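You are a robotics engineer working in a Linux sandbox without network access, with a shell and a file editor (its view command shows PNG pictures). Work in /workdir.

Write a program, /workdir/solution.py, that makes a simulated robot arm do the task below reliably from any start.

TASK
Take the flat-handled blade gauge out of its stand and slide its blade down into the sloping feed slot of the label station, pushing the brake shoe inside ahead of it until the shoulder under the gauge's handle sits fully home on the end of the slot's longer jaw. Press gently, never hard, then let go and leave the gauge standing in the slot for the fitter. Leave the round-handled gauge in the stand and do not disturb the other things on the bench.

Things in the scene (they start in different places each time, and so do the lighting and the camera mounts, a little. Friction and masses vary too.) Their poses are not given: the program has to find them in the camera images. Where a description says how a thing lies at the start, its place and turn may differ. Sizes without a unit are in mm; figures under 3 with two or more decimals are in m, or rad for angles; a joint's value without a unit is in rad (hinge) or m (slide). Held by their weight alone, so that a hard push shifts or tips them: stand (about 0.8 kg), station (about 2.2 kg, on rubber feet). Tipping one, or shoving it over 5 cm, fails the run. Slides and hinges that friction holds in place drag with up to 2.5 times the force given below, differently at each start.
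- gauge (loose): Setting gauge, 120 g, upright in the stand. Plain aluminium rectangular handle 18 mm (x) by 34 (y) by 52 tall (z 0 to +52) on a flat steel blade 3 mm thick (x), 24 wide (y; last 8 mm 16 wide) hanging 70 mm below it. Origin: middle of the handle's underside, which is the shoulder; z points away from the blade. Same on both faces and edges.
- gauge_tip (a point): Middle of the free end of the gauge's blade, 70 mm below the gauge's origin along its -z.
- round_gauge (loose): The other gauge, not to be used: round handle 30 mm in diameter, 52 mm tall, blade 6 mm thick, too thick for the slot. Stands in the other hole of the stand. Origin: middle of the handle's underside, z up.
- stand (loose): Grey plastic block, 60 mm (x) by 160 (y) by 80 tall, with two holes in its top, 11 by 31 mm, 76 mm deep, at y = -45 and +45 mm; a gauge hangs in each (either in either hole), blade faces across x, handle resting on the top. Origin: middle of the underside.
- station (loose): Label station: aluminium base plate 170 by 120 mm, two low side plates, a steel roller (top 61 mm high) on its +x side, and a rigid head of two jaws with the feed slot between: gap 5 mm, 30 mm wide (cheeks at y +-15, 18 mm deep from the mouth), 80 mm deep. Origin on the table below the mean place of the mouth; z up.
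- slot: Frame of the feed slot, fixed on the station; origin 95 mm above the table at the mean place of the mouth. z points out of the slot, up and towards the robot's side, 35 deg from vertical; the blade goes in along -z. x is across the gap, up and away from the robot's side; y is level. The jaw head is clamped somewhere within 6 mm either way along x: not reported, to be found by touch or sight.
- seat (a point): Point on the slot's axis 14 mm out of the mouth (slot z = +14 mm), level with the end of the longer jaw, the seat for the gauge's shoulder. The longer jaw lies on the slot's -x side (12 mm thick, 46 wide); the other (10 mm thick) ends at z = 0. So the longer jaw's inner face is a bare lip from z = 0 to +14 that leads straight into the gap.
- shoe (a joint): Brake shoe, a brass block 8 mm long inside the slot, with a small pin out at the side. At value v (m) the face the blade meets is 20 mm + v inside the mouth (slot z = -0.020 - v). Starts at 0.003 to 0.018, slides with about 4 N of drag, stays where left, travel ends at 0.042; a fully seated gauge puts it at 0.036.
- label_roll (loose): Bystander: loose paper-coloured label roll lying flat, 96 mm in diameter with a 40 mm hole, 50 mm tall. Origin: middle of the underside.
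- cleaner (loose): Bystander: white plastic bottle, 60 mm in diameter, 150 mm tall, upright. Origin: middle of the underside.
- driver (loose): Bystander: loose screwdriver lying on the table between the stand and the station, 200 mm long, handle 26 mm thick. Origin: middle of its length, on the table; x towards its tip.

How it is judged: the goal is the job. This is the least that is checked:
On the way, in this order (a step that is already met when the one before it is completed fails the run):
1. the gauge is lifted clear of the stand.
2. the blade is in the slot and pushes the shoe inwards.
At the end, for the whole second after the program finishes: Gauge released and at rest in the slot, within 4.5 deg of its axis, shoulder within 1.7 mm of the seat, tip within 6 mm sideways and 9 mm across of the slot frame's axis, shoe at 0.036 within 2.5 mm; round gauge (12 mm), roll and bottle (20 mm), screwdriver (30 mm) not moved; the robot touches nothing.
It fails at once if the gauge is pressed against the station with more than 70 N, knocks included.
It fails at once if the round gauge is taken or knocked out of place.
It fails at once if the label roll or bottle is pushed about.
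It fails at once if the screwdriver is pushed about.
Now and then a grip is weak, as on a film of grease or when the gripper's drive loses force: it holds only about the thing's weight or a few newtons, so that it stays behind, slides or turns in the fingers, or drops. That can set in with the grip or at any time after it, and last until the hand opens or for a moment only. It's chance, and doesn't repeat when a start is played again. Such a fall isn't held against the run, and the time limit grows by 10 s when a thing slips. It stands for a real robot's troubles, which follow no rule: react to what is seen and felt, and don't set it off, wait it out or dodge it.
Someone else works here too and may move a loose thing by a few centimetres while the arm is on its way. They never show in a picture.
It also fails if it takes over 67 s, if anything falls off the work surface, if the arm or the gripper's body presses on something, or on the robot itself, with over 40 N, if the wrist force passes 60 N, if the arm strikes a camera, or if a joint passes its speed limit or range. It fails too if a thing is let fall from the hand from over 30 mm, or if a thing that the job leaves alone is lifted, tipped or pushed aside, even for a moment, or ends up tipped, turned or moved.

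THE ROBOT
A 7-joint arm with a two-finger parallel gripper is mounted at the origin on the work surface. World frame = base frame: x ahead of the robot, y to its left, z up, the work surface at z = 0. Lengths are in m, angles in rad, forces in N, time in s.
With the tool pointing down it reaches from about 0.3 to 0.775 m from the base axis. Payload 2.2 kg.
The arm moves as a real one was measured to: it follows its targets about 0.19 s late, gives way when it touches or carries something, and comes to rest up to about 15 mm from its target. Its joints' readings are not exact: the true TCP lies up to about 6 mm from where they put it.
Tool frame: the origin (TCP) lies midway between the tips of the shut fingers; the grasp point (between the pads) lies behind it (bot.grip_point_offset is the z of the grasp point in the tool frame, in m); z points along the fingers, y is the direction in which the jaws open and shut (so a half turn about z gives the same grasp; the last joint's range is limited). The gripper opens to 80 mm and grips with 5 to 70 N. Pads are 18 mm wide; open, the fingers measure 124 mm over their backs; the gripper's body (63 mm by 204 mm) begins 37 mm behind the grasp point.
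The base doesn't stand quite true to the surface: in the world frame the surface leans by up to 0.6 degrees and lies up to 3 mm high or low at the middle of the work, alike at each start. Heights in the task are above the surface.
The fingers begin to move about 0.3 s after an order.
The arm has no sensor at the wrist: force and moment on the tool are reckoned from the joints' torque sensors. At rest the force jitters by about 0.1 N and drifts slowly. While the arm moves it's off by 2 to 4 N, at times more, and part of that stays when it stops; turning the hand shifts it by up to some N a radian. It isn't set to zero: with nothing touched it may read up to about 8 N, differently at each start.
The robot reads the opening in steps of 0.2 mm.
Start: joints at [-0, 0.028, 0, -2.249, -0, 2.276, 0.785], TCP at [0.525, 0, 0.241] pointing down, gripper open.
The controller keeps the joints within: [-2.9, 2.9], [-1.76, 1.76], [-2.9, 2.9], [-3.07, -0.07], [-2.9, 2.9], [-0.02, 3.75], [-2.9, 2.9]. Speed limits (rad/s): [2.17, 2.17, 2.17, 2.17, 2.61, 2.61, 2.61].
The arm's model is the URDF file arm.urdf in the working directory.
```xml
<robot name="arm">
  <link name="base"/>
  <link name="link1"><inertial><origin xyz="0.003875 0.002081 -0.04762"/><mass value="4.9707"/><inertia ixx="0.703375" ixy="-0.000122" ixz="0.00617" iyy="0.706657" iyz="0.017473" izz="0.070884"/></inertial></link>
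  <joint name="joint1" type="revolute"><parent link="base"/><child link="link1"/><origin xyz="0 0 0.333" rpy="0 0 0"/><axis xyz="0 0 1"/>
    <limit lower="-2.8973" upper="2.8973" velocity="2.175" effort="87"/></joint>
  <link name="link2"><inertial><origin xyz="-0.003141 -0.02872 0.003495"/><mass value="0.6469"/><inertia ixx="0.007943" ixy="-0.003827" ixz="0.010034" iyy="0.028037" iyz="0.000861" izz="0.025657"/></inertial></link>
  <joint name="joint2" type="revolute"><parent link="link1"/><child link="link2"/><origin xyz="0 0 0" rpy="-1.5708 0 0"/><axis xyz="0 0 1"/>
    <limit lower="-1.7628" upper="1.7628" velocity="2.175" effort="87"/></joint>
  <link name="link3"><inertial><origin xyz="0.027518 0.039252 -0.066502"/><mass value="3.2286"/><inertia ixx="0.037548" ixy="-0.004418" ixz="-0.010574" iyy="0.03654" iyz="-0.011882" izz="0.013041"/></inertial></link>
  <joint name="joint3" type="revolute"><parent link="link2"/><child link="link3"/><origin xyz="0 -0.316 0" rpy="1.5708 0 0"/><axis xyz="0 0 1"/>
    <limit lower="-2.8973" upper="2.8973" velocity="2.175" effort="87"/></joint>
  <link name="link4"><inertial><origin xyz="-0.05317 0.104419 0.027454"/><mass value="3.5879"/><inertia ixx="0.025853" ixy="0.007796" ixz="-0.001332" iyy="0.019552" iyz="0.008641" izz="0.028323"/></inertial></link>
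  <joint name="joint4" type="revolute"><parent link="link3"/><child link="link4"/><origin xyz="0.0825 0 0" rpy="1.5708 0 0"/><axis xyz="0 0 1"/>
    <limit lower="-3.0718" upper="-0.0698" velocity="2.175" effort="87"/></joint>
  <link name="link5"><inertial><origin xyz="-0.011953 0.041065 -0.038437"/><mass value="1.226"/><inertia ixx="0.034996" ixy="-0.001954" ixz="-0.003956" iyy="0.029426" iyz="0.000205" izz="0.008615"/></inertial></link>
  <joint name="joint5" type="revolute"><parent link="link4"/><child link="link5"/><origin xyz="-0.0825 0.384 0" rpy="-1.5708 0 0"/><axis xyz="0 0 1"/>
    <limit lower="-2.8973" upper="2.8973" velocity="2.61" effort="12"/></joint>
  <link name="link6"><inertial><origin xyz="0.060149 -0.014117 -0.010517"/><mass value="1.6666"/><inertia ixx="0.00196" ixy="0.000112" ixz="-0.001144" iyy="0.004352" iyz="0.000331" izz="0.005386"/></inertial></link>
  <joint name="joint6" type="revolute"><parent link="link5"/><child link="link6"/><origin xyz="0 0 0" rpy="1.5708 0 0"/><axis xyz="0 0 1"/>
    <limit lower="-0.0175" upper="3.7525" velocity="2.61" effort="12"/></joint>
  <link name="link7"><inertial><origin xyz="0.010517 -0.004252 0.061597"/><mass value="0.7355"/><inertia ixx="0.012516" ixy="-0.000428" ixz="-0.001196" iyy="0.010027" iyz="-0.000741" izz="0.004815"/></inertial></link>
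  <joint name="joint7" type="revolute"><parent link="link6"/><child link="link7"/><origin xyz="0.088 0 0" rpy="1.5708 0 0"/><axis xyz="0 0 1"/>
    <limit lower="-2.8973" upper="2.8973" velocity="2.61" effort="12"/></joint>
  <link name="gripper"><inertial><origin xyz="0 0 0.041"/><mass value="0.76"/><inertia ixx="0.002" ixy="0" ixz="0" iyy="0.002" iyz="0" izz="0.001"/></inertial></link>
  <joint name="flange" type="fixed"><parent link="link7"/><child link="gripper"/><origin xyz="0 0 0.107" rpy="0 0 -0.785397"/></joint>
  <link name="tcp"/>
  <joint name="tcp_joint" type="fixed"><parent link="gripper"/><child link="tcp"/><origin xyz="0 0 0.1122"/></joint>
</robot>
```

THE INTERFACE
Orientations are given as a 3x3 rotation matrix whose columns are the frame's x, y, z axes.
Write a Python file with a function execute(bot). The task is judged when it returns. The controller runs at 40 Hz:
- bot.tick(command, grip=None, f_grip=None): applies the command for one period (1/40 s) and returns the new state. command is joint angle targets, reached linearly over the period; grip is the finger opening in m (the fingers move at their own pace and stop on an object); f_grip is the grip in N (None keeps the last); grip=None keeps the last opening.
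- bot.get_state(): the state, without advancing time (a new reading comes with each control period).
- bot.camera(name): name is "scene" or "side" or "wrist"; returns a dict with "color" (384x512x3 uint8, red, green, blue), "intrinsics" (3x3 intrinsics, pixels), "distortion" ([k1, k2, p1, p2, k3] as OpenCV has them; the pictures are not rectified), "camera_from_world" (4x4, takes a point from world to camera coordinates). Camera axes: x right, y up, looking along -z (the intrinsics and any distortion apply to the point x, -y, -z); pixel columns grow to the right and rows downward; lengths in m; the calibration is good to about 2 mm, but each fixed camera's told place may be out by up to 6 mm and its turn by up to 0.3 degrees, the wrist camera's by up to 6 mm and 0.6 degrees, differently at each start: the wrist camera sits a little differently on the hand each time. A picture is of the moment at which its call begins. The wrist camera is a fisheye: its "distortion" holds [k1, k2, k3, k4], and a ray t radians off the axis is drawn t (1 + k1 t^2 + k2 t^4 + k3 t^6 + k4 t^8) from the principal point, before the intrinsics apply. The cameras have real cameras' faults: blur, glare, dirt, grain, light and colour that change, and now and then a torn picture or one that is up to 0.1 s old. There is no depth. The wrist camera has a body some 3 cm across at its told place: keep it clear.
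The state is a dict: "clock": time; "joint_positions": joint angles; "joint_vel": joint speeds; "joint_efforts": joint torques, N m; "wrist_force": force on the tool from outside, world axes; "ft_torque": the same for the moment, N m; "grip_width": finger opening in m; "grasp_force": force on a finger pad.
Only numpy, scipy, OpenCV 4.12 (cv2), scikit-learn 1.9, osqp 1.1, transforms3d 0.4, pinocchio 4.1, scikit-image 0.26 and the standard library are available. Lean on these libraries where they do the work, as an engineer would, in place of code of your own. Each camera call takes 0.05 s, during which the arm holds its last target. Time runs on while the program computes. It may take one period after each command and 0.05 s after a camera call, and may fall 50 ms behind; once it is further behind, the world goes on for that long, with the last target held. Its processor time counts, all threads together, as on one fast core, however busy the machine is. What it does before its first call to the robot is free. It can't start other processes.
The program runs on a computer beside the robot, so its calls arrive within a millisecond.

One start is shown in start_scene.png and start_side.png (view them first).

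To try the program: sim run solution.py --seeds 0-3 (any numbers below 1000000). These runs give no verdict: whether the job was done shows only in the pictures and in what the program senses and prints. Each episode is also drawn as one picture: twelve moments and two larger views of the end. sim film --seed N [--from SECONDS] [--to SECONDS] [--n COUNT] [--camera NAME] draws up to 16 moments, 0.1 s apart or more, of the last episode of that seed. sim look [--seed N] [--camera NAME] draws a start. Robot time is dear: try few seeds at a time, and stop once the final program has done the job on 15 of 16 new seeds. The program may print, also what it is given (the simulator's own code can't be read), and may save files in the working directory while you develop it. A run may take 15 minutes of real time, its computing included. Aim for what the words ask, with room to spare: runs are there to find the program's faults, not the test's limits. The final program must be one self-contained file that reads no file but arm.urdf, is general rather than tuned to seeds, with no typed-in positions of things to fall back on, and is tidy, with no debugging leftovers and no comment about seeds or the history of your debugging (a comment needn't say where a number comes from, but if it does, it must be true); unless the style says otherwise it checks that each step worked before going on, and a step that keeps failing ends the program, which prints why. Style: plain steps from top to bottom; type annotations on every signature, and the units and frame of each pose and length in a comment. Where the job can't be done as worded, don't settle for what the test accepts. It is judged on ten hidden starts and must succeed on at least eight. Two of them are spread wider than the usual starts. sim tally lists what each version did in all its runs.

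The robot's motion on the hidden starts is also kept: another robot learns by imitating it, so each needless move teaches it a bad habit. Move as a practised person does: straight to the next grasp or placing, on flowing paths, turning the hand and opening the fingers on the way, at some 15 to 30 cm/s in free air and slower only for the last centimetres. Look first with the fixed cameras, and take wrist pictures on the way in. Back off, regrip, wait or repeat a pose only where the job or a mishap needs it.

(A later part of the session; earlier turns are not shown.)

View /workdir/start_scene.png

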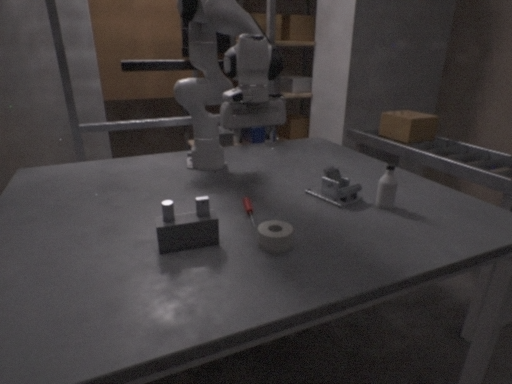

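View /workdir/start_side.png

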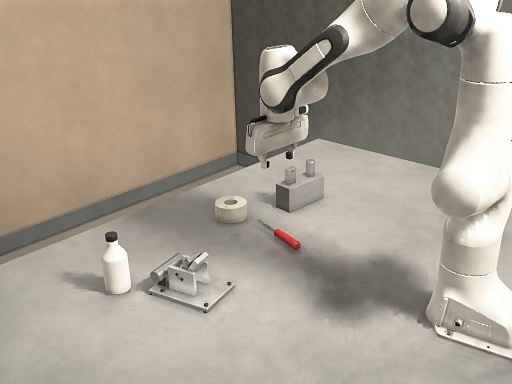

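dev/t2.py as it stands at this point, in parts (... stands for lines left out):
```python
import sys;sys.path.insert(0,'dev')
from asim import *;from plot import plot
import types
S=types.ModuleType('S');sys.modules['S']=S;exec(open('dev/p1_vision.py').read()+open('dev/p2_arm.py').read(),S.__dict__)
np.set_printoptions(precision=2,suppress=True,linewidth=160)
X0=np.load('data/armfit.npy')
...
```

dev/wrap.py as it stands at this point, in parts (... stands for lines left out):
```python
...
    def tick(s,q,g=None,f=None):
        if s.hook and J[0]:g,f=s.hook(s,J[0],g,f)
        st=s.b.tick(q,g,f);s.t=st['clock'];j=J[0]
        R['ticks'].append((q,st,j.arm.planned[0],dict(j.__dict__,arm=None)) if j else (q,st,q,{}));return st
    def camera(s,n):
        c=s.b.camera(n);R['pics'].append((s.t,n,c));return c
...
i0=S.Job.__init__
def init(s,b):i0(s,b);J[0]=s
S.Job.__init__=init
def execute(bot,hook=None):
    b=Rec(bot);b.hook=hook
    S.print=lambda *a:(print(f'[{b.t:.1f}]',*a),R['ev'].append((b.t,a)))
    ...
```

```bash
cd /workdir; python3 - <<'E'
s=open('dev/p1_vision.py').read()
a=s.index("    def direction_maps");b=s.index("\n\n@dataclass")
s=s[:a]+'''    def direction_maps(self, cell: int) -> Array:
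        """For 8 directions of an edge's normal, how well the picture agrees, in cells of some px a side."""
        if cell not in self.maps:
            x, y = cv2.split(self.gradient)
            scale = self.valid / (x * x + y * y + 40)
            cos, sin = (cv2.GaussianBlur(cv2.resize(part * scale, None, fx=1 / cell, fy=1 / cell,
                                                    interpolation=cv2.INTER_AREA), (0, 0), 1.4)
                        for part in (x * x - y * y, 2 * x * y))
            turns = np.arange(8) * np.pi / 4
            self.maps[cell] = np.array([cv2.addWeighted(cos, np.cos(a), sin, np.sin(a), 0) for a in turns])
        return self.maps[cell]
'''+s[b:]
s=s.replace("dict[float, Array] = {}","dict[int, Array] = {}")
a=s.index("def search(");b=s.index("    peaks = np.argwhere")
s=s[:a]+'''def search(shape: Shape, views: Sequence[View], frames: Sequence[Array], moves: Array, cell: int,
           count: int) -> list[Array]:
    """The best few poses among the frames, each shifted by a grid of moves (m, world axes); cell is in px."""
    total = np.zeros((len(frames), *moves.shape[:-1]))
    for view in views:
        maps = view.direction_maps(cell)
        _, height, width = maps.shape
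        to_cells = np.array([[1, 0, 0.5], [0, 1, 0.5], [0, 0, cell]]) @ view.projection
        drawn_moves = (to_cells[:, :3] @ moves.reshape(-1, 3).T).astype(np.float32)
        for layer, frame in zip(total, frames):
            index, points, normals = view.edges(shape, frame)
            direction = np.round(np.arctan2(normals[:, 1], normals[:, 0]) * 8 / np.pi).astype(np.int32) % 8
            drawn = (points @ to_cells[:, :3].T + to_cells[:, 3]).T.astype(np.float32)
            u, v, depth = drawn[:, :, None] + drawn_moves[:, None]
            spots = ((v / depth).clip(0, height - 1).astype(np.int32) + height * direction[:, None]) * width
            spots += (u / depth).clip(0, width - 1).astype(np.int32)
            weights = shape.weights[index].astype(np.float32)
            scores = (weights @ maps.take(spots) / np.sqrt(weights.sum() + 10)).reshape(layer.shape)
            layer += maximum_filter(scores, 3) + scores if len(views) > 1 else scores  # views disagree a little
'''+s[b:]
s=s.replace("0.01), 1.5, 6)","0.01), 1, 6)").replace("0.004), 2.5, 1)","0.005), 2, 1)").replace("(0.064, 0.064, 0)","(0.065, 0.065, 0)").replace("MM), 2.0, 3)","MM), 1, 3)").replace("range(-15, 16, 5)","range(-18, 19, 6)").replace("> 4 * MM or abs(yaw_of(inv(frame) @ best.frame)) > 4 * DEG","> 5 * MM or angle(frame, best.frame) > 5 * DEG")
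s=s.replace("GAUGE = Shape([HANDLE, *HANDLE_SPOTS, *BLADE_SOLIDS], 3 * MM)","GAUGE, GAUGE_FAR = (Shape([HANDLE, *HANDLE_SPOTS, *BLADE_SOLIDS], spacing) for spacing in (3 * MM, 7 * MM))")
s=s.replace("float(np.average(matches.max(axis=1), weights=weights))","float(weights @ matches.max(axis=1) / (weights.sum() + 3))")
s=s.replace('''    def hides(self''','''    def touches(self, points: Array, margin: float) -> bool:
        """Whether any of the points (m, own frame) is within margin (m) of a solid."""
        heights = self.planes[:, :3] @ points.T + self.planes[:, 3:]
        return bool(np.any(np.maximum.reduceat(heights, self.first_planes) < margin))

    def hides(self''')
s=s.replace("# ---------------------------------------------------------------- finding shapes","""HAND_BULK = Shape([box((-32, 32), (-102, 102), (-112, -46)), box((54, 86), (-35, -3), (-108, -76)),
                   box((-9, 9), (29, 46), (-46, 0)), box((-9, 9), (-46, -29), (-46, 0))], 12 * MM)  # tool frame

# ---------------------------------------------------------------- finding shapes""").replace("7 * MM))\n\nHAND_BULK","7 * MM))\nHAND_BULK")
s=s.replace("DEG = np.pi / 180\n","DEG = np.pi / 180\ninv = np.linalg.inv\n").replace("\n\ninv = np.linalg.inv\n\n# ---","\n\n# ---")
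open('dev/p1_vision.py','w').write(s)
E
cat > dev/p2_arm.py <<'E'


# ---------------------------------------------------------------- moving the arm

DT = 1 / 40
# The arm's own controller and its joints' friction, identified from logged free motion.
JOINT_STIFFNESS = np.diag([40, 28, 47, 19, 23, 26, 9.0])                # N m / rad
JOINT_DAMPING = np.diag([5.7, 6.1, 6.1, 5.0, 2.5, 2.4, 1.2])            # N m s / rad
FLANGE_STIFFNESS = np.diag([410] * 3 + [10.3] * 3)                      # N / m and N m / rad
FLANGE_DAMPING = np.diag([39] * 3 + [1.4] * 3)                          # N s / m and N m s / rad
JOINT_FRICTION = np.array([0.84, 0.94, 0.79, 0.64, 0.53, 0.75, 0.24])   # N m
DEAD_PERIODS = 3                                                        # from a command to its effect

LOWER = np.array([-2.9, -1.76, -2.9, -3.07, -2.9, -0.02, -2.9]) + 0.06  # rad
UPPER = np.array([2.9, 1.76, 2.9, -0.07, 2.9, 3.75, 2.9]) - 0.06        # rad
JOINT_SHARES = np.array([0.5, 1, 0.15, 1, 1, 1, 1])                     # low for those that swing the elbow out
MAX_INTEGRAL = np.array([6, 9, 6, 7, 2, 3, 1.0])                        # N m
MAX_JOINT_SPEED = 1.3                                                   # rad / s
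TURN_SPEED = 0.7                                                        # rad / s, of the hand
SMOOTHING = np.hanning(22)[1:-1] / np.hanning(22).sum()                 # weights of the path's last periods
DOWN = np.diag([1.0, -1.0, -1.0, 1.0])                                  # the tool pointing down, camera ahead


def coordinates(tool: Array) -> Array:
    """A tool pose as x, y, z (m, world) and yaw, pitch, roll (rad) from DOWN, the yaw in the last joint's range."""
    roll, pitch, yaw = pin.rpy.matrixToRpy((tool @ DOWN)[:3, :3])
    return np.r_[tool[:3, 3], (yaw + 135 * DEG) % (2 * np.pi) - 135 * DEG, pitch, roll]


class Arm:
    """Leads the tool along straight legs with rounded corners, making up for the arm's lag and friction."""

    def __init__(self, bot: Any) -> None:
        self.bot = bot
        self.model = pin.buildModelFromUrdf("arm.urdf")
        self.data = self.model.createData()
        self.tcp, self.flange = self.model.getFrameId("tcp"), self.model.getFrameId("gripper")
        self.state = bot.get_state()
        self.time = self.state["clock"]              # s, up to which the path is planned
        self.planned = deque([np.array(self.state["joint_positions"])] * (DEAD_PERIODS + 1), DEAD_PERIODS + 1)
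        self.goal = self.lead = coordinates(self.tool)  # the leg's end, and the point on the unsmoothed path
        self.speed = 0.1                             # m / s, of the leg
        self.trail = deque([self.lead] * len(SMOOTHING), len(SMOOTHING))
        self.integral = np.zeros(7)                  # N m
        self.push_axis = np.zeros(3)                 # world; the drag felt along it is made up for
        self.opening, self.grip_force = 0.08, 60.0   # m, N
        self.forces = deque([np.array(self.state["wrist_force"])], 3)
        self.force_zero = self.forces[0]             # N, world axes

    def tool_at(self, joints: Array) -> Array:
        """The tool's pose for some joint angles."""
        pin.framesForwardKinematics(self.model, self.data, joints)
        return self.data.oMf[self.tcp].homogeneous

    def jacobian(self, joints: Array, frame_id: int) -> Array:
        """A frame's Jacobian in world axes."""
        return pin.computeFrameJacobian(self.model, self.data, joints, frame_id, pin.LOCAL_WORLD_ALIGNED)

    @property
    def tool(self) -> Array:
        """The tool's pose by the latest joint readings."""
        return self.tool_at(np.array(self.state["joint_positions"]))

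    @property
    def force(self) -> Array:
        """The force on the tool (N, world axes), lightly smoothed."""
        return np.mean(self.forces, axis=0) - self.force_zero

    def zero_force(self) -> None:
        """Take the present reading as no force."""
        self.force_zero = np.mean(self.forces, axis=0)

    def joints_towards(self, tool: Array, joints: Array) -> Array:
        """One period's step of the joints to a tool pose; a joint near its limit leaves the work to the others."""
        start = joints
        for _ in range(2):
            now, jacobian = self.tool_at(joints), self.jacobian(joints, self.tcp)
            error = np.r_[tool[:3, 3] - now[:3, 3], pin.log3(tool[:3, :3] @ now[:3, :3].T)]
            free = jacobian.T @ np.linalg.solve(jacobian @ jacobian.T + 1e-4 * np.eye(6), error)
            room = np.where(free > 0, UPPER - joints, joints - LOWER)
            weighted = jacobian.T * (JOINT_SHARES * np.clip(room / 0.15, 0.001, 1))[:, None]
            joints = joints + weighted @ np.linalg.solve(jacobian @ weighted + 1e-4 * np.eye(6), error)
        joints = start + (joints - start) / max(1.0, np.abs(joints - start).max() / (MAX_JOINT_SPEED * DT))
        return joints.clip(LOWER, UPPER)

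    def can_follow(self, tools: Sequence[Array]) -> bool:
        """Whether the joints keep up with straight legs through some tool poses."""
        joints, start = self.planned[-1], self.lead
        for tool in tools:
            end = coordinates(tool)
            for point in np.linspace(start, end, 20 + int(np.linalg.norm(end - start) / (TURN_SPEED * DT))):
                joints = self.joints_towards(pose(*point) @ DOWN, joints)
            if np.abs(self.tool_at(joints) - tool).max() > 0.002:
                return False
            start = end
        return True

    def head_for(self, tool: Array, speed: float) -> None:
        """Make a tool pose the end of the present leg, at speed (m/s)."""
        self.goal, self.speed = coordinates(tool), speed

    @property
    def arrived(self) -> bool:
        """Whether the unsmoothed path has reached the leg's end; the tool follows about 0.3 s later."""
        return bool(np.allclose(self.lead, self.goal, atol=1e-4))

    def plan_period(self) -> tuple[Array, Array, Array]:
        """Plan one more period; gives its joint speeds, their rates of change, and the joints' present error."""
        gap = self.goal - self.lead
        periods = max(np.linalg.norm(gap[:3]) / self.speed, np.linalg.norm(gap[3:]) / TURN_SPEED) / DT
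        self.lead = self.lead + gap / max(periods, 1.0)
        self.trail.append(self.lead)
        joints = self.joints_towards(pose(*SMOOTHING @ np.array(self.trail)) @ DOWN, self.planned[-1])
        speeds = (joints - self.planned[-1]) / DT
        accelerations = (speeds - (self.planned[-1] - self.planned[-2]) / DT) / DT
        error = self.planned[0] - self.state["joint_positions"]
        self.planned.append(joints)
        self.time += DT
        return speeds, accelerations, error

    def step(self, ahead: int = 0) -> None:
        """Command one period; ahead (periods) leads the target, for one that a camera call is about to hold."""
        self.time = max(self.time, self.state["clock"] - 3 * DT)
        while self.time < self.state["clock"] - DT / 2:
            self.plan_period()  # this one went by during a camera call
        speeds, accelerations, error = self.plan_period()
        joints = self.planned[-1]
        flange = self.jacobian(joints, self.flange)
        stiffness = JOINT_STIFFNESS + flange.T @ FLANGE_STIFFNESS @ flange
        damping = JOINT_DAMPING + flange.T @ FLANGE_DAMPING @ flange
        drag = np.clip(0.9 * self.force @ self.push_axis, 0, 10) * self.push_axis
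        self.integral = (self.integral + 18 * DT * damping @ error.clip(-0.01, 0.01)).clip(-MAX_INTEGRAL, MAX_INTEGRAL)
        torque = (pin.crba(self.model, self.data, joints) @ accelerations.clip(-6, 6) + damping @ speeds
                  + JOINT_FRICTION * np.tanh(speeds / 0.012) - self.jacobian(joints, self.tcp)[:3].T @ drag
                  + 3 * damping @ error.clip(-0.03, 0.03) + self.integral)
        target = joints + ahead * DT * speeds + np.linalg.solve(stiffness, torque)
        self.state = self.bot.tick(target.clip(LOWER - 0.04, UPPER + 0.04), self.opening, self.grip_force)
        self.forces.append(np.array(self.state["wrist_force"]))

    def wait(self, seconds: float) -> None:
        """Let the path run out and time pass."""
        for _ in range(round(seconds / DT)):
            self.step()

    def brake(self) -> None:
        """End the leg early, coming to rest smoothly."""
        self.goal = self.lead

    def halt(self) -> None:
        """Drop the rest of the path and stay where the tool is; for slow moves near contact."""
        self.planned.extend([np.array(self.state["joint_positions"])] * len(self.planned))
        self.goal = self.lead = coordinates(self.tool)
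        self.trail.extend([self.lead] * len(self.trail))

    def picture(self, name: str) -> dict[str, Any]:
        """A camera's picture."""
        picture = self.bot.camera(name)
        self.state = self.bot.get_state()
        return picture
E
cat > dev/p3_job.py <<'E'


# ---------------------------------------------------------------- the job

GRASP_Z = 0.028          # m, gauge frame: where the pads hold the handle
LEAN = 18 * DEG          # of the hand on the gauge: it keeps the wrist well off its singularity at the slot
OPEN = 0.060             # m, finger opening around the handle
TRAVEL = 0.25            # m / s, in free air
CARRY_HEIGHT = 0.15      # m, world: the gauge's tip clears the round gauge and the station
PRESS = 17.0             # N along the slot: well over the shoe's drag
HOME_Z = SEAT_Z - BLADE  # m, slot frame: the tip of a seated gauge
GUIDED = 0.008           # m inside the mouth: from here on the slot holds the gauge by itself
TRIES = 8
TIME_LIMIT = 64.0        # s
SEEN, CLEARLY_SEEN = 0.25, 0.4           # least scores of a fit that follows a known thing, and that finds a lost one
NEAR_SPREAD = (4, 4, 3, 0.7, 0.7, 2, 3)  # of a standing thing from one wrist picture to the next; see fit()
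UP = np.array([0.0, 0.0, 1.0])
WORLD = np.eye(4)

Goal = Callable[[], Array]  # gives a tool pose from what is known at the moment
Watch = Callable[[], None]  # takes a picture and updates what is known


class StepFailed(Exception):
    """The job cannot go on; the message says why."""


class Mishap(Exception):
    """Something went wrong that another try may put right."""


class Blocked(Mishap):
    """The hand or the gauge has met something, or is not where it should be by now."""


class Slipped(Mishap):
    """The grip on the gauge is no longer to be trusted."""


class Lost(Mishap):
    """The gauge is neither in the fingers nor where it was taken to be."""


class StationUnseen(Mishap):
    """The wrist camera does not show the station where it was taken to be."""


class Knowledge:
    """What the cameras have shown of the things on the bench."""

    def __init__(self, arm: Arm, grip_point: float) -> None:
        self.arm = arm
        self.pads = pose(z=grip_point)        # the grasp point in the tool frame
        self.told_mount = self.mount = WORLD  # tool frame to wrist camera frame: as told, and as seen
        self.stand = self.station = self.bottle = Fit(WORLD)
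        self.side_evidence = 0.0              # above 0: the flat gauge belongs in the stand's +y hole
        self.place = "stand"                  # the gauge's: "stand", "slot", "bench", or "air" once lifted
        self.gauge = WORLD                    # its pose while it rests
        self.held: Array | None = None        # its pose in the tool frame while it is gripped
        self.slips = 0                        # pictures since the grip in which it had moved in the fingers
        self.picture_time = self.gauge_seen = self.station_seen = -np.inf  # s, of the last wrist picture of each

    @property
    def side(self) -> int:
        """The side of the stand that the flat gauge belongs in."""
        return 1 if self.side_evidence > 0 else -1

    @property
    def hole(self) -> Array:
        """The gauge's pose when it hangs in the middle of its hole."""
        return self.stand.frame @ pose(0, self.side * HOLE_Y, STAND_TOP)

    @property
    def slot(self) -> Array:
        """The slot's pose, with the jaw head where it is seen to be."""
        return self.station.frame @ SLOT @ pose(self.station.head_shift)

    @property
    def fixtures(self) -> list[tuple[Shape, Array]]:
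        """The stand and the station, with their poses."""
        return [(STANDS_EMPTIED[self.side], self.stand.frame), (STATION_FAR, self.slot @ inv(SLOT))]

    def tip_in(self, frame: Array) -> Array:
        """The gauge's tip (m) in a frame."""
        gauge = self.gauge if self.held is None else self.arm.tool @ self.held
        return apply(inv(frame) @ gauge, -BLADE * UP)

    def blade_in_slot(self, depth: float) -> bool:
        """Whether the tip is between the jaws, at least depth (m) inside the mouth."""
        x, y, z = self.tip_in(self.slot)
        return abs(x) < 5 * MM and abs(y) < 7 * MM and z < -depth

    def fixed_views(self) -> list[View]:
        """Views from the fixed cameras, each the mean of two pictures against the grain."""
        views = []
        for name in ("scene", "side"):
            pictures = [self.arm.picture(name) for _ in range(2)]
            mean = dict(pictures[0], color=np.mean([p["color"] for p in pictures], axis=0))
            views.append(View(mean, mean["camera_from_world"]))
        return views

    def wrist_view(self) -> tuple[View, Array]:
        """A view from the wrist camera, and the tool's pose at that moment."""
        self.arm.step(ahead=1)
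        self.picture_time = self.arm.state["clock"]
        picture = self.arm.picture("wrist")
        tool = inv(picture["camera_from_world"]) @ self.told_mount
        view = View(picture, self.mount @ inv(tool))
        return view.behind([(hand_shape(2 * round(self.arm.state["grip_width"] / (2 * MM))), tool)]), tool

    def find_mount(self) -> bool:
        """Correct the wrist camera's told place by where it sees the fingers; tells whether it saw them."""
        picture, tool = self.arm.picture("wrist"), self.arm.tool
        camera = picture["camera_from_world"]
        fingers = find_fingers(View(picture, camera), tool, self.arm.state["grip_width"])
        self.told_mount, self.mount = camera @ tool, camera @ fingers.frame
        return fingers.score > CLEARLY_SEEN

    def find_stand(self, views: Sequence[View]) -> bool:
        """Find the stand and the flat gauge in the fixed cameras' views; tells whether they showed."""
        stands = [{side: fit_from_afar(STANDS_FAR[side], views, frame) for side in (-1, 1)}
                  for frame in search_bench(STANDS_FAR[1], views)[:3]]
        stand = max(stands, key=lambda fits: fits[1].score + fits[-1].score)
        self.side_evidence = stand[1].score - stand[-1].score
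        self.stand = stand[self.side]
        self.gauge = self.hole
        return self.stand.score > SEEN

    def find_station(self, views: Sequence[View]) -> bool:
        """Find the station in the fixed cameras' views; tells whether it showed."""
        stations = [fit_from_afar(STATION_FAR, views, frame) for frame in search_bench(STATION_FAR, views)]
        self.station = max(stations, key=lambda f: f.score * (distance(f.frame, self.stand.frame) > 0.1))
        return self.station.score > 0.17

    def find_bottle(self, views: Sequence[View]) -> None:
        """Find the bottle, the one bystander tall enough to be in the hand's way."""
        frames = search(BOTTLE, views, [pose(0.55)], grid((0.3, 0.55, 0), 0.01), 1, 4)
        self.bottle = max((fit_from_afar(BOTTLE, views, frame) for frame in frames), key=lambda f: f.score)

    def see_stand(self, view: View, shapes: dict[int, Shape]) -> None:
        """Update the stand's pose and the side that the flat gauge belongs in."""
        if view.shows(apply(self.stand.frame, STAND_TOP * UP)):
            stand = track(shapes[self.side], STANDS_FAR[self.side], view, self.stand, NEAR_SPREAD)
            if stand.score > SEEN:
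                swapped = fit(shapes[-self.side], view, stand, NEAR_SPREAD, (3,))
                self.side_evidence += self.side * (stand.score - swapped.score)
                self.stand = stand

    def see_station(self, view: View) -> None:
        """Update the station's pose."""
        if view.shows(self.slot[:3, 3]):
            station = track(STATION_NEAR, STATION_FAR, view, self.station, NEAR_SPREAD)
            if station.score > SEEN:
                self.station, self.station_seen = station, self.picture_time

    def see_held_gauge(self, view: View, tool: Array) -> None:
        """Update the gauge's pose in the fingers, where it can slide and swing between the pads."""
        last, pads = tool @ self.held, tool @ self.pads
        view = view.behind([(shape, frame) for shape, frame in self.fixtures if distance(frame, last) < 0.18])
        by_edges = abs(self.held[1, 1]) > 0.7
        spread = (1, 0.4, 1, 0.2, 1, 0.2, 0) if by_edges else (0.4, 1, 1, 1, 0.2, 0.2, 0)
        best = fit(GAUGE, view, Fit(last), spread, (6, 3))
        swings = range(-36, 37, 3) if best.score < CLEARLY_SEEN else (-3, 0, 3)
        frames = [pads @ pose(pitch=swing * DEG) @ inv(pads) @ last for swing in swings]
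        slides = grid((0.004, 0, 0.024) if by_edges else (0, 0.004, 0.024), 0.002) @ last[:3, :3].T
        frame = search(GAUGE_FAR, [view], frames, slides, 2, 1)[0]
        if distance(frame, best.frame) > 2 * MM or angle(frame, best.frame) > 2 * DEG:
            moved = fit(GAUGE, view, Fit(frame), spread, (6, 3))
            best = moved if moved.score > best.score + 0.08 else best
        if best.score > SEEN:
            self.slips += distance(best.frame, last) > 2.5 * MM or angle(best.frame, last) > 2.5 * DEG
            self.held, self.gauge_seen = inv(tool) @ best.frame, self.picture_time

    def fit_resting_gauge(self, view: View, place: str) -> Fit:
        """The gauge's fit if it rests at a place; on the bench, near where it was last seen."""
        if place == "stand":
            self.see_stand(view, STANDS_NEAR)
            return fit(GAUGE, view.behind(self.fixtures[:1]), Fit(self.hole), (2, 2, 0.5, 0.3, 0.3, 2, 0))
        if place == "slot":
            self.see_station(view)
            frames = [self.slot @ pose(-MM, 0, SEAT_Z + 0.024, pitch=sag * DEG) for sag in (-5, -3, -1)]
            moves, spread = grid((0, 0.002, 0.028), 0.002) @ self.slot[:3, :3].T, (0.4, 1, 2, 1, 0.7, 0.5, 0)
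        else:
            frames = [pose(*self.gauge[:3, 3], turn * DEG) @ pose(*-self.gauge[:3, 3]) @ self.gauge
                      for turn in (-6, 0, 6)]
            moves, spread = grid((0.04, 0.04, 0), 0.004), (3, 3, 3, 3, 3, 3, 0)
        view = view.behind(self.fixtures)
        return fit(GAUGE, view, Fit(search(GAUGE_FAR, [view], frames, moves, 2, 1)[0]), spread, (6, 3))

    def fit_fallen_gauge(self, view: View, spot: Array) -> Fit:
        """The best fit of the gauge lying on a face or an edge, or propped up, around a spot (m, world)."""
        view, best = view.behind(self.fixtures), Fit(WORLD)
        for slope in np.array([0, 14, 30, 48]) * DEG:
            frames = [pose(spot[0], spot[1], max(half * np.cos(slope), BLADE * np.sin(slope)), heading * DEG,
                           slope - 90 * DEG) @ pose(yaw=turn * DEG)
                      for half, turn in ((0.009, 0), (0.017, 90)) for heading in range(0, 360, 8)]
            for frame in search(GAUGE_FAR, [view], frames, grid((0.16, 0.2, 0), 0.005), 2, 8):
                found = fit(GAUGE, view, Fit(frame), (4, 4, 4, 5, 5, 5, 0), (8, 5, 3))
                best = found if found.score > best.score else best
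            if best.score > CLEARLY_SEEN + 0.1:
                break
        return best

    def watch_resting_gauge(self) -> None:
        """Take a picture on the way to the gauge."""
        found = self.fit_resting_gauge(self.wrist_view()[0], self.place)
        if found.score > SEEN:
            self.gauge, self.gauge_seen = found.frame, self.picture_time
        elif self.place == "stand":
            self.gauge = self.hole

    def watch_held_gauge(self) -> View:
        """Take a picture of the gauge in the fingers; gives the view of what lies beyond it."""
        view, tool = self.wrist_view()
        self.see_held_gauge(view, tool)
        self.arm.step()
        return view.behind([(GAUGE, tool @ self.held)])

    def watch_gauge_and_station(self) -> None:
        """Take a picture on the way to the slot."""
        self.see_station(self.watch_held_gauge())

    def watch_gauge_and_stand(self) -> None:
        """Take a picture on the way back to the stand."""
        self.see_stand(self.watch_held_gauge(), STANDS_EMPTIED)


class Job:
    """The steps of the job, and what puts it right after a mishap."""

    def __init__(self, bot: Any) -> None:
        self.arm = Arm(bot)
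        self.known = Knowledge(self.arm, bot.grip_point_offset)
        self.grip_trusted = True  # False while a gauge that has slipped is being put down
        self.firm_time = 0.0      # s, when the pads last squeezed as ordered

    # ------------------------------------------------------------ moving

    def check(self, force_limit: float) -> None:
        """Raise if time is up, the grip is lost or failing, or the force passes force_limit (N)."""
        arm, known = self.arm, self.known
        if arm.state["clock"] > TIME_LIMIT:
            raise StepFailed("time is up")
        if np.linalg.norm(arm.force) > force_limit:
            arm.halt()
            raise Blocked("the way is blocked")
        if known.held is None:
            return
        if arm.state["grip_width"] < (0.028 if abs(known.held[1, 1]) > 0.7 else 0.013):
            raise Lost("the gauge left the fingers")
        if arm.state["grasp_force"] > arm.grip_force / 2:
            self.firm_time = arm.state["clock"]
        x, y, z = (inv(known.held) @ known.pads)[:3, 3]
        on_handle = 0.018 < z < 0.046 and np.hypot(x, y) < 0.012
        steady = known.slips < (3 if known.place == "air" else 2) and arm.state["clock"] - self.firm_time < 0.5
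        if self.grip_trusted and not (on_handle and steady):
            raise Slipped("the gauge is slipping in the fingers")

    def move(self, goal: Goal, speed: float, watch: Watch | None = None, force_limit: float = 16.0,
             on_line: Array | None = None) -> None:
        """Lead the tool to a goal at speed (m/s), taking pictures on the way.

        on_line is the direction (world) of a close approach, which ends if the goal jumps off that line.
        """
        arm = self.arm
        arm.head_for(goal(), speed)
        while not arm.arrived:
            if watch and arm.state["clock"] > self.known.picture_time + 0.26:
                watch()
                jump = goal()[:3, 3] - arm.goal[:3]
                if on_line is not None and np.linalg.norm(np.cross(jump, on_line)) > 7 * MM:
                    arm.halt()
                    raise Mishap("the aim has shifted")
                arm.head_for(goal(), speed)
            arm.step()
            self.check(force_limit)

    def shift(self, offset: Array, speed: float, watch: Watch | None = None, force_limit: float = 16.0) -> None:
        """Lead the tool on by an offset (m, world)."""
        goal = pose(*offset) @ pose(*self.arm.lead) @ DOWN
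        self.move(lambda: goal, speed, watch, force_limit)

    def line_up(self, end: Goal, out: Array, hover: float, gate: float, speed: float, watch: Watch) -> None:
        """Bring the tool onto the line that leaves end along out (world), and down it to the last clear height.

        It joins the line hover (m) short of end, and goes on at speed (m/s) until it is gate (m) short.
        """
        arm = self.arm

        def off_line(point: Array) -> float:
            """The distance (m) of a point from the line."""
            return float(np.linalg.norm(np.cross(point - end()[:3, 3], out)))

        height = (arm.lead[:3] - end()[:3, 3]) @ out
        if off_line(arm.lead[:3]) > 0.07 or height > hover:
            self.move(lambda: pose(*hover * out) @ end(), TRAVEL, watch)
        elif height < gate:
            if off_line(arm.lead[:3]) < 5 * MM:
                return
            self.shift((gate - height) * out, 0.1, force_limit=30)
        for _ in range(round(2 / DT)):
            self.move(lambda: pose(*gate * out) @ end(), speed, watch)
            if off_line(arm.tool[:3, 3]) < 4 * MM:
                return
            arm.step()
        raise Blocked("the arm does not get in line")

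    def set_fingers(self, opening: float) -> None:
        """Order an opening (m) and wait until the fingers grip, or stand well clear of the handle."""
        arm = self.arm
        arm.opening = opening
        for _ in range(round(1.2 / DT)):
            arm.step()
            if arm.state["grip_width"] > opening - 0.012 if opening else arm.state["grasp_force"] > arm.grip_force / 2:
                return

    def let_go(self, place: str) -> None:
        """Open the fingers and leave the gauge at a place."""
        known = self.known
        known.place, known.gauge, known.held = place, self.arm.tool @ known.held, None
        self.set_fingers(OPEN)

    def tip_to(self, x: float, z: float) -> Goal:
        """The goal that lays the blade along the slot with its tip at x, z (m, slot frame)."""
        return lambda: self.known.slot @ pose(x, 0, z + BLADE) @ inv(self.known.held)

    # ------------------------------------------------------------ choosing a grasp

    def grasp(self, lean: float, height: float = GRASP_Z, x: float = 0.0) -> Array:
        """The tool in the gauge frame: pads on the handle's edges at x and height (m), hand leaning to +x."""
        return pose(x, 0, height, pitch=lean) @ DOWN @ inv(self.known.pads)

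    def has_room(self, tool: Array) -> bool:
        """Whether the open hand at a pose keeps clear of the bench, the stand, the station and the bottle."""
        points = apply(tool, HAND_BULK.points)
        things = self.known.fixtures + [(BOTTLE, self.known.bottle.frame)]
        return points[:, 2].min() > -2 * MM and not any(shape.touches(apply(inv(frame), points), 4 * MM)
                                                        for shape, frame in things)

    def choose_grasp(self) -> Array:
        """The tool's pose in the gauge frame for taking it from the stand or the slot."""
        known = self.known
        if known.place == "slot":
            now = inv(known.gauge) @ self.arm.tool
            if abs(now[1, 1]) < 0.7:
                return pose(yaw=np.copysign(np.pi / 2, now[1, 0])) @ self.grasp(np.arccos(-now[2, 2]))
            return self.grasp(max(0.0, np.arcsin(-now[0, 2])))
        x, y, _ = apply(inv(known.gauge), known.bottle.frame[:3, 3])
        if -0.06 < x < 0.085 and abs(y) < 0.14:
            return self.grasp(0.0, 0.041)  # the gripper's body stays above the bottle
        return self.grasp(np.interp(np.linalg.norm(known.gauge[:2, 3]), (0.68, 0.78), (LEAN, 0)))  # reach

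    def choose_bench_grasp(self) -> Array:
        """A grasp of the fallen gauge, in its frame, that has room both where it lies and at the slot."""
        known = self.known
        lying = known.gauge
        for lean, height, turn in product((50, 40, 30, 60, 70), (GRASP_Z, 0.038), (0, 90, 180, 270)):
            known.gauge = lying @ pose(yaw=np.pi * (turn >= 180))  # the gauge is the same on both faces
            for flip in ((0,) if turn % 180 == 0 else (0, np.pi)):
                known.gauge = known.gauge @ pose(yaw=flip)
                grasp = pose(yaw=turn % 180 * DEG - flip) @ self.grasp(lean * DEG, height, 0.005)
                tool, seated = known.gauge @ grasp, known.slot @ pose(z=SEAT_Z) @ grasp
                above = pose(z=0.17) @ tool
                if (tool[2, 2] < -0.68 and abs(tool[2, 1]) < 0.35 and self.has_room(tool) and self.has_room(seated)
                        and self.arm.can_follow([above, tool, above, pose(z=0.1) @ seated, seated])):
                    return grasp
        raise StepFailed("the gauge has fallen where the hand cannot take it")

    # ------------------------------------------------------------ the steps

    def survey(self) -> None:
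        """Before moving: find the wrist camera's true mount, the stand, the station and the bottle."""
        known = self.known
        for _ in range(3):
            views = known.fixed_views()
            if known.find_stand(views) and known.find_station(views) and known.find_mount():
                known.find_bottle(views)
                return
        raise StepFailed("the cameras do not show the stand, the station and the fingers clearly")

    def take_gauge(self) -> None:
        """Come down over the handle, wherever the gauge rests, and grip it."""
        arm, known, watch = self.arm, self.known, self.known.watch_resting_gauge
        if known.place == "bench":
            grasp, out, hover = self.choose_bench_grasp(), UP, 0.17
        else:
            grasp, out, hover = self.choose_grasp(), known.gauge[:3, 2], 0.075
        arm.opening = OPEN
        self.line_up(lambda: known.gauge @ grasp, out, hover, 0.042, 0.1, watch)
        if known.picture_time - known.gauge_seen > 0.7:
            raise Lost("the gauge is not to be seen where it should rest")
        arm.zero_force()
        self.move(lambda: known.gauge @ grasp, 0.08, watch, force_limit=10, on_line=out)
        self.set_fingers(0.0)
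        by_edges = abs(grasp[1, 1]) > 0.7
        if abs(arm.state["grip_width"] - (HANDLE_WIDTH if by_edges else HANDLE_THICKNESS)) > 2 * MM:
            raise Lost("the fingers did not close on the flat handle")
        if arm.state["grasp_force"] < arm.grip_force / 2:
            self.set_fingers(OPEN)
            raise Mishap("the grip is weak")
        known.held = inv(grasp)  # the pads have centred and squared the handle
        known.held[[0, 2], 3] = (inv(arm.tool) @ known.gauge)[[0, 2], 3]
        known.slips, self.grip_trusted, self.firm_time = 0, True, arm.state["clock"]

    def lift_gauge(self) -> None:
        """Draw the gauge straight up to carrying height; from the bench higher, as its blade will swing down."""
        known = self.known
        height = CARRY_HEIGHT + 0.05 * (known.place == "bench")
        self.shift((height - known.tip_in(WORLD)[2]) * UP, 0.2, known.watch_held_gauge)
        known.place = "air"

    def enter_slot(self) -> None:
        """Pass the end of the longer jaw with room to spare, lay the tip on its lip and slide into the gap."""
        known, watch = self.known, self.known.watch_gauge_and_station
        self.line_up(self.tip_to(0.0025, 0), known.slot[:3, 2], 0.055, 0.023, 0.055, watch)
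        if known.picture_time - known.station_seen > 0.4:
            raise StationUnseen("the wrist camera does not show the station")
        if known.picture_time - known.gauge_seen > 0.7:
            raise Slipped("the wrist camera does not show the gauge in the fingers")
        self.arm.zero_force()
        for x, z, speed in ((0.0025, 0.012, 0.03), (-0.002, 0.004, 0.024), (-0.001, -0.02, 0.03)):
            self.move(self.tip_to(x, z), speed, watch, force_limit=9, on_line=known.slot[:3, 2])
        if not known.blade_in_slot(0.0):
            raise Blocked("the blade is not in the slot")
        known.place = "slot"

    def push_home(self) -> None:
        """Push the shoe ahead of the blade until the shoulder bears on the seat, and ease off."""
        arm, known = self.arm, self.known
        arm.push_axis, unloaded = known.slot[:3, 2], arm.integral
        try:
            self.move(self.tip_to(0, HOME_Z + 0.003), 0.035, known.watch_held_gauge, force_limit=24)
            arm.head_for(self.tip_to(0, HOME_Z - 0.015)(), 0.012)
            depths = deque([np.inf], 6)  # m, slot z of the tip over the last periods
            while arm.force @ arm.push_axis < PRESS or depths[0] - depths[-1] > 0.3 * MM:
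                arm.step()
                self.check(force_limit=30)
                depths.append(known.tip_in(known.slot)[2])
                if depths[-1] < HOME_Z - 0.004 or arm.arrived:
                    raise Slipped("the hand goes on without meeting the seat")
        finally:
            arm.halt()
            arm.push_axis, arm.integral = np.zeros(3), unloaded
        known.watch_gauge_and_station()
        if not known.blade_in_slot(-HOME_Z - 0.003):
            raise (Slipped if known.slips else Blocked)("the gauge stopped short of the seat")

    def leave_gauge(self) -> None:
        """Let go, draw back along the slot, and see that the gauge has stayed home."""
        known = self.known
        self.let_go("slot")
        self.shift(0.07 * known.slot[:3, 2], 0.15)
        self.arm.wait(0.3)
        for _ in range(3):
            known.watch_resting_gauge()
            if known.gauge_seen == known.picture_time and known.blade_in_slot(-HOME_Z - 0.003):
                return
        if known.gauge_seen != known.picture_time:
            raise Lost("the gauge is not to be seen in the slot")
        raise Mishap("the gauge has not stayed home")

    # ------------------------------------------------------------ after a mishap

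    def back_out(self) -> None:
        """Draw the held gauge's tip out of the station's way, if it is there."""
        x, y, z = self.known.tip_in(self.known.slot)
        if np.hypot(x, y) < 0.05 and z < 0.028:
            self.shift((0.028 - z) * self.known.slot[:3, 2], 0.08, force_limit=35)
            self.known.place = "air"

    def put_back(self) -> None:
        """Hang a gauge that is badly held in its hole again, to grip it afresh."""
        known, watch = self.known, self.known.watch_gauge_and_stand

        def raised(height: float) -> Goal:
            """The goal that holds the gauge upright, height (m) above where it hangs in the hole."""
            return lambda: known.hole @ pose(z=height) @ inv(known.held)

        if not self.arm.can_follow([raised(BLADE)(), raised(0)()]):
            raise StepFailed("the gauge slips in the fingers and cannot be put down")
        self.back_out()
        if np.hypot(*known.tip_in(known.hole)[:2]) > 0.03:
            self.shift(max(0.0, CARRY_HEIGHT - known.tip_in(WORLD)[2]) * UP, 0.15, watch)
            self.move(raised(CARRY_HEIGHT - STAND_TOP + BLADE), 0.2, watch)
        self.line_up(raised(0), known.hole[:3, 2], BLADE + 0.03, BLADE + 0.012, 0.06, watch)
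        self.arm.zero_force()
        with suppress(Blocked):
            self.move(raised(0.03), 0.05, watch, force_limit=9)
            self.move(raised(0.003), 0.06, watch, force_limit=9)
        if known.tip_in(known.hole)[2] > -0.025:
            self.shift(0.02 * UP, 0.08)
            raise Slipped("the blade missed the stand's hole")
        self.let_go("stand")

    def find_gauge(self) -> None:
        """Open the fingers and find where the gauge has come to rest, from higher up if need be."""
        arm, known = self.arm, self.known
        spot = known.tip_in(WORLD)
        places = [place for place, frame in (("stand", known.hole), ("slot", known.slot))
                  if np.linalg.norm(spot[:2] - frame[:2, 3]) < 0.06]
        known.held = None
        self.set_fingers(OPEN)
        for height in (None, 0.25, 0.32):
            if height:
                self.shift(max(0.0, 0.2 - arm.lead[2]) * UP, 0.15)
                self.move(lambda: pose(spot[0] - 0.02, spot[1], height, arm.lead[3]) @ DOWN, TRAVEL)
                arm.wait(0.5)
            view, _ = known.wrist_view()
            fits = {place: known.fit_resting_gauge(view, place) for place in places}
            if height:
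                known.see_station(view)
                fits["bench"] = known.fit_fallen_gauge(view, spot)
            place = max(fits, key=lambda name: fits[name].score, default=None)
            if place and fits[place].score > CLEARLY_SEEN - 0.05:
                known.place, known.gauge, known.gauge_seen = place, fits[place].frame, known.picture_time
                return
        raise StepFailed("the gauge is nowhere to be seen")

    def recover(self, mishap: Mishap) -> None:
        """Get back to where the steps can be taken up again."""
        arm, known = self.arm, self.known
        if isinstance(mishap, Lost):
            self.find_gauge()
        elif isinstance(mishap, Slipped) or not self.grip_trusted and known.held is not None:
            self.grip_trusted = False
            if known.blade_in_slot(GUIDED):
                arm.halt()
                self.let_go("slot")
            else:
                self.put_back()
        elif isinstance(mishap, StationUnseen):
            self.shift(0.08 * UP, 0.15)
            arm.wait(0.5)
            if not known.find_station(known.fixed_views()):
                raise StationUnseen("no camera shows the station")
        elif isinstance(mishap, Blocked):
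            if known.held is None:
                self.shift(0.04 * UP, 0.1, force_limit=35)
            else:
                self.back_out()


def execute(bot: Any) -> None:
    """Do the job; after a mishap, take the steps up again from where the gauge then is."""
    cv2.setNumThreads(1)
    job = Job(bot)
    known, mishap = job.known, None
    try:
        job.survey()
        for _ in range(TRIES):
            try:
                if mishap:
                    job.recover(mishap)
                if known.held is None:
                    job.take_gauge()
                if known.place in ("stand", "bench"):
                    job.lift_gauge()
                if known.place == "air":
                    job.enter_slot()
                job.push_home()
                job.leave_gauge()
                print("The gauge stands seated in the slot.")
                return
            except Mishap as caught:
                job.arm.brake()
                print(f"Mishap: {caught}.")
                mishap = caught
        raise StepFailed(f"{TRIES} tries failed, the last because {mishap}")
    except StepFailed as failure:
        job.arm.brake()
        job.arm.wait(0.6)
        print(f"Stopped: {failure}.")
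E
python3 - <<'E'
s=open('dev/p1_vision.py').read()
s=s.replace('''    def shows(self''','''    def behind(self, blockers: list[tuple[Shape, Array]]) -> View:
        """This view with more shapes, at their poses, marked as hiding what is in or behind them."""
        view = copy(self)
        view.blockers = self.blockers + blockers
        return view

    def shows(self''')
s=s.replace("HANDLE_WIDTH = 0.034                   # m, along the gauge's y","HANDLE_WIDTH = 0.034                   # m, along the gauge's y\nHANDLE_THICKNESS = 0.018               # m, along its x")
open('dev/p1_vision.py','w').write(s)
s=open('dev/wrap.py').read()
s=s.replace("dict(j.__dict__,arm=None)","dict(j.known.__dict__,arm=None)")
s=s.replace("def execute(bot,hook","""def tap(n):
    f=getattr(S.Job,n)
    def g(s,*a):
        r=f(s,*a);k=s.known
        if n in('push_home','leave_gauge'):
            G=S.inv(k.slot)@(k.gauge if k.held is None else s.arm.tool@k.held)
            S.print(n,'shoulder',(G[:3,3]*1e3).round(1),'rpy',np.degrees(S.pin.rpy.matrixToRpy(G[:3,:3])).round(1),'slips',k.slips)
        else:S.print(n,k.place)
        return r
    setattr(S.Job,n,g)
for n in('push_home','leave_gauge','find_gauge','put_back'):tap(n)
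def execute(bot,hook""")
open('dev/wrap.py','w').write(s)
E
cat dev/p1_vision.py dev/p2_arm.py dev/p3_job.py > solution.py; sim run dev/wrap.py --seeds 4-7
```

```text
seed 4: ran (13.21 s, 0.26 s of it while the program computed)
  peaks (forces smoothed over 0.04 s; joint_speed as a share of its limit): {'wrist_N': 18.54, 'joint_speed': 0.7}
  printed:
    [10.6] push_home shoulder [ 0.2  0.6 14. ] rpy [-0.1 -0.   0. ] slips 0
    [11.9] leave_gauge shoulder [-0.8  0.7 11.7] rpy [ 0.4 -3.3 -0.1] slips 0
    [11.9] The gauge stands seated in the slot.
    log 35cf
seed 5: ran (12.65 s, 0.3 s of it while the program computed)
  peaks (forces smoothed over 0.04 s; joint_speed as a share of its limit): {'wrist_N': 16.67, 'joint_speed': 0.6}
  printed:
    [9.9] push_home shoulder [-1.5 -0.2 13. ] rpy [ 0.1  0.1 -0.2] slips 0
    [11.3] leave_gauge shoulder [-0.9  0.  13.1] rpy [ 0.4 -1.1 -0.1] slips 0
    [11.3] The gauge stands seated in the slot.
    log 6006
seed 6: ran (17.87 s, 0.35 s of it while the program computed)
  peaks (forces smoothed over 0.04 s; joint_speed as a share of its limit): {'wrist_N': 18.68, 'joint_speed': 0.52}
  printed:
    [10.8] push_home shoulder [-0.3  0.4 13.6] rpy [-0.   0.3 -0.1] slips 0
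    [12.3] Mishap: the gauge has not stayed home.
    [15.2] push_home shoulder [-0.   0.9 13.5] rpy [ 0.1  0.2 -0. ] slips 0
    [16.6] leave_gauge shoulder [-0.9  0.6 10.6] rpy [ 0.1 -4.5  0.1] slips 0
    [16.6] The gauge stands seated in the slot.
    log 2f02
seed 7: ran (12.14 s, 0.37 s of it while the program computed)
  peaks (forces smoothed over 0.04 s; joint_speed as a share of its limit): {'wrist_N': 19.24, 'joint_speed': 0.47}
  printed:
    [9.5] push_home shoulder [-1.   0.3 14. ] rpy [-0.   0.2 -0.1] slips 0
    [10.8] leave_gauge shoulder [-1.2  0.3 13.5] rpy [ 0.1 -0.6 -0. ] slips 0
    [10.8] The gauge stands seated in the slot.
    log ceca
seed 4 drawn, picture: /workdir/pics/film_27_4.png
seed 5 drawn, picture: /workdir/pics/film_27_5.png
seed 6 drawn, picture: /workdir/pics/film_27_6.png
seed 7 drawn, picture: /workdir/pics/film_27_7.png
4 run
```

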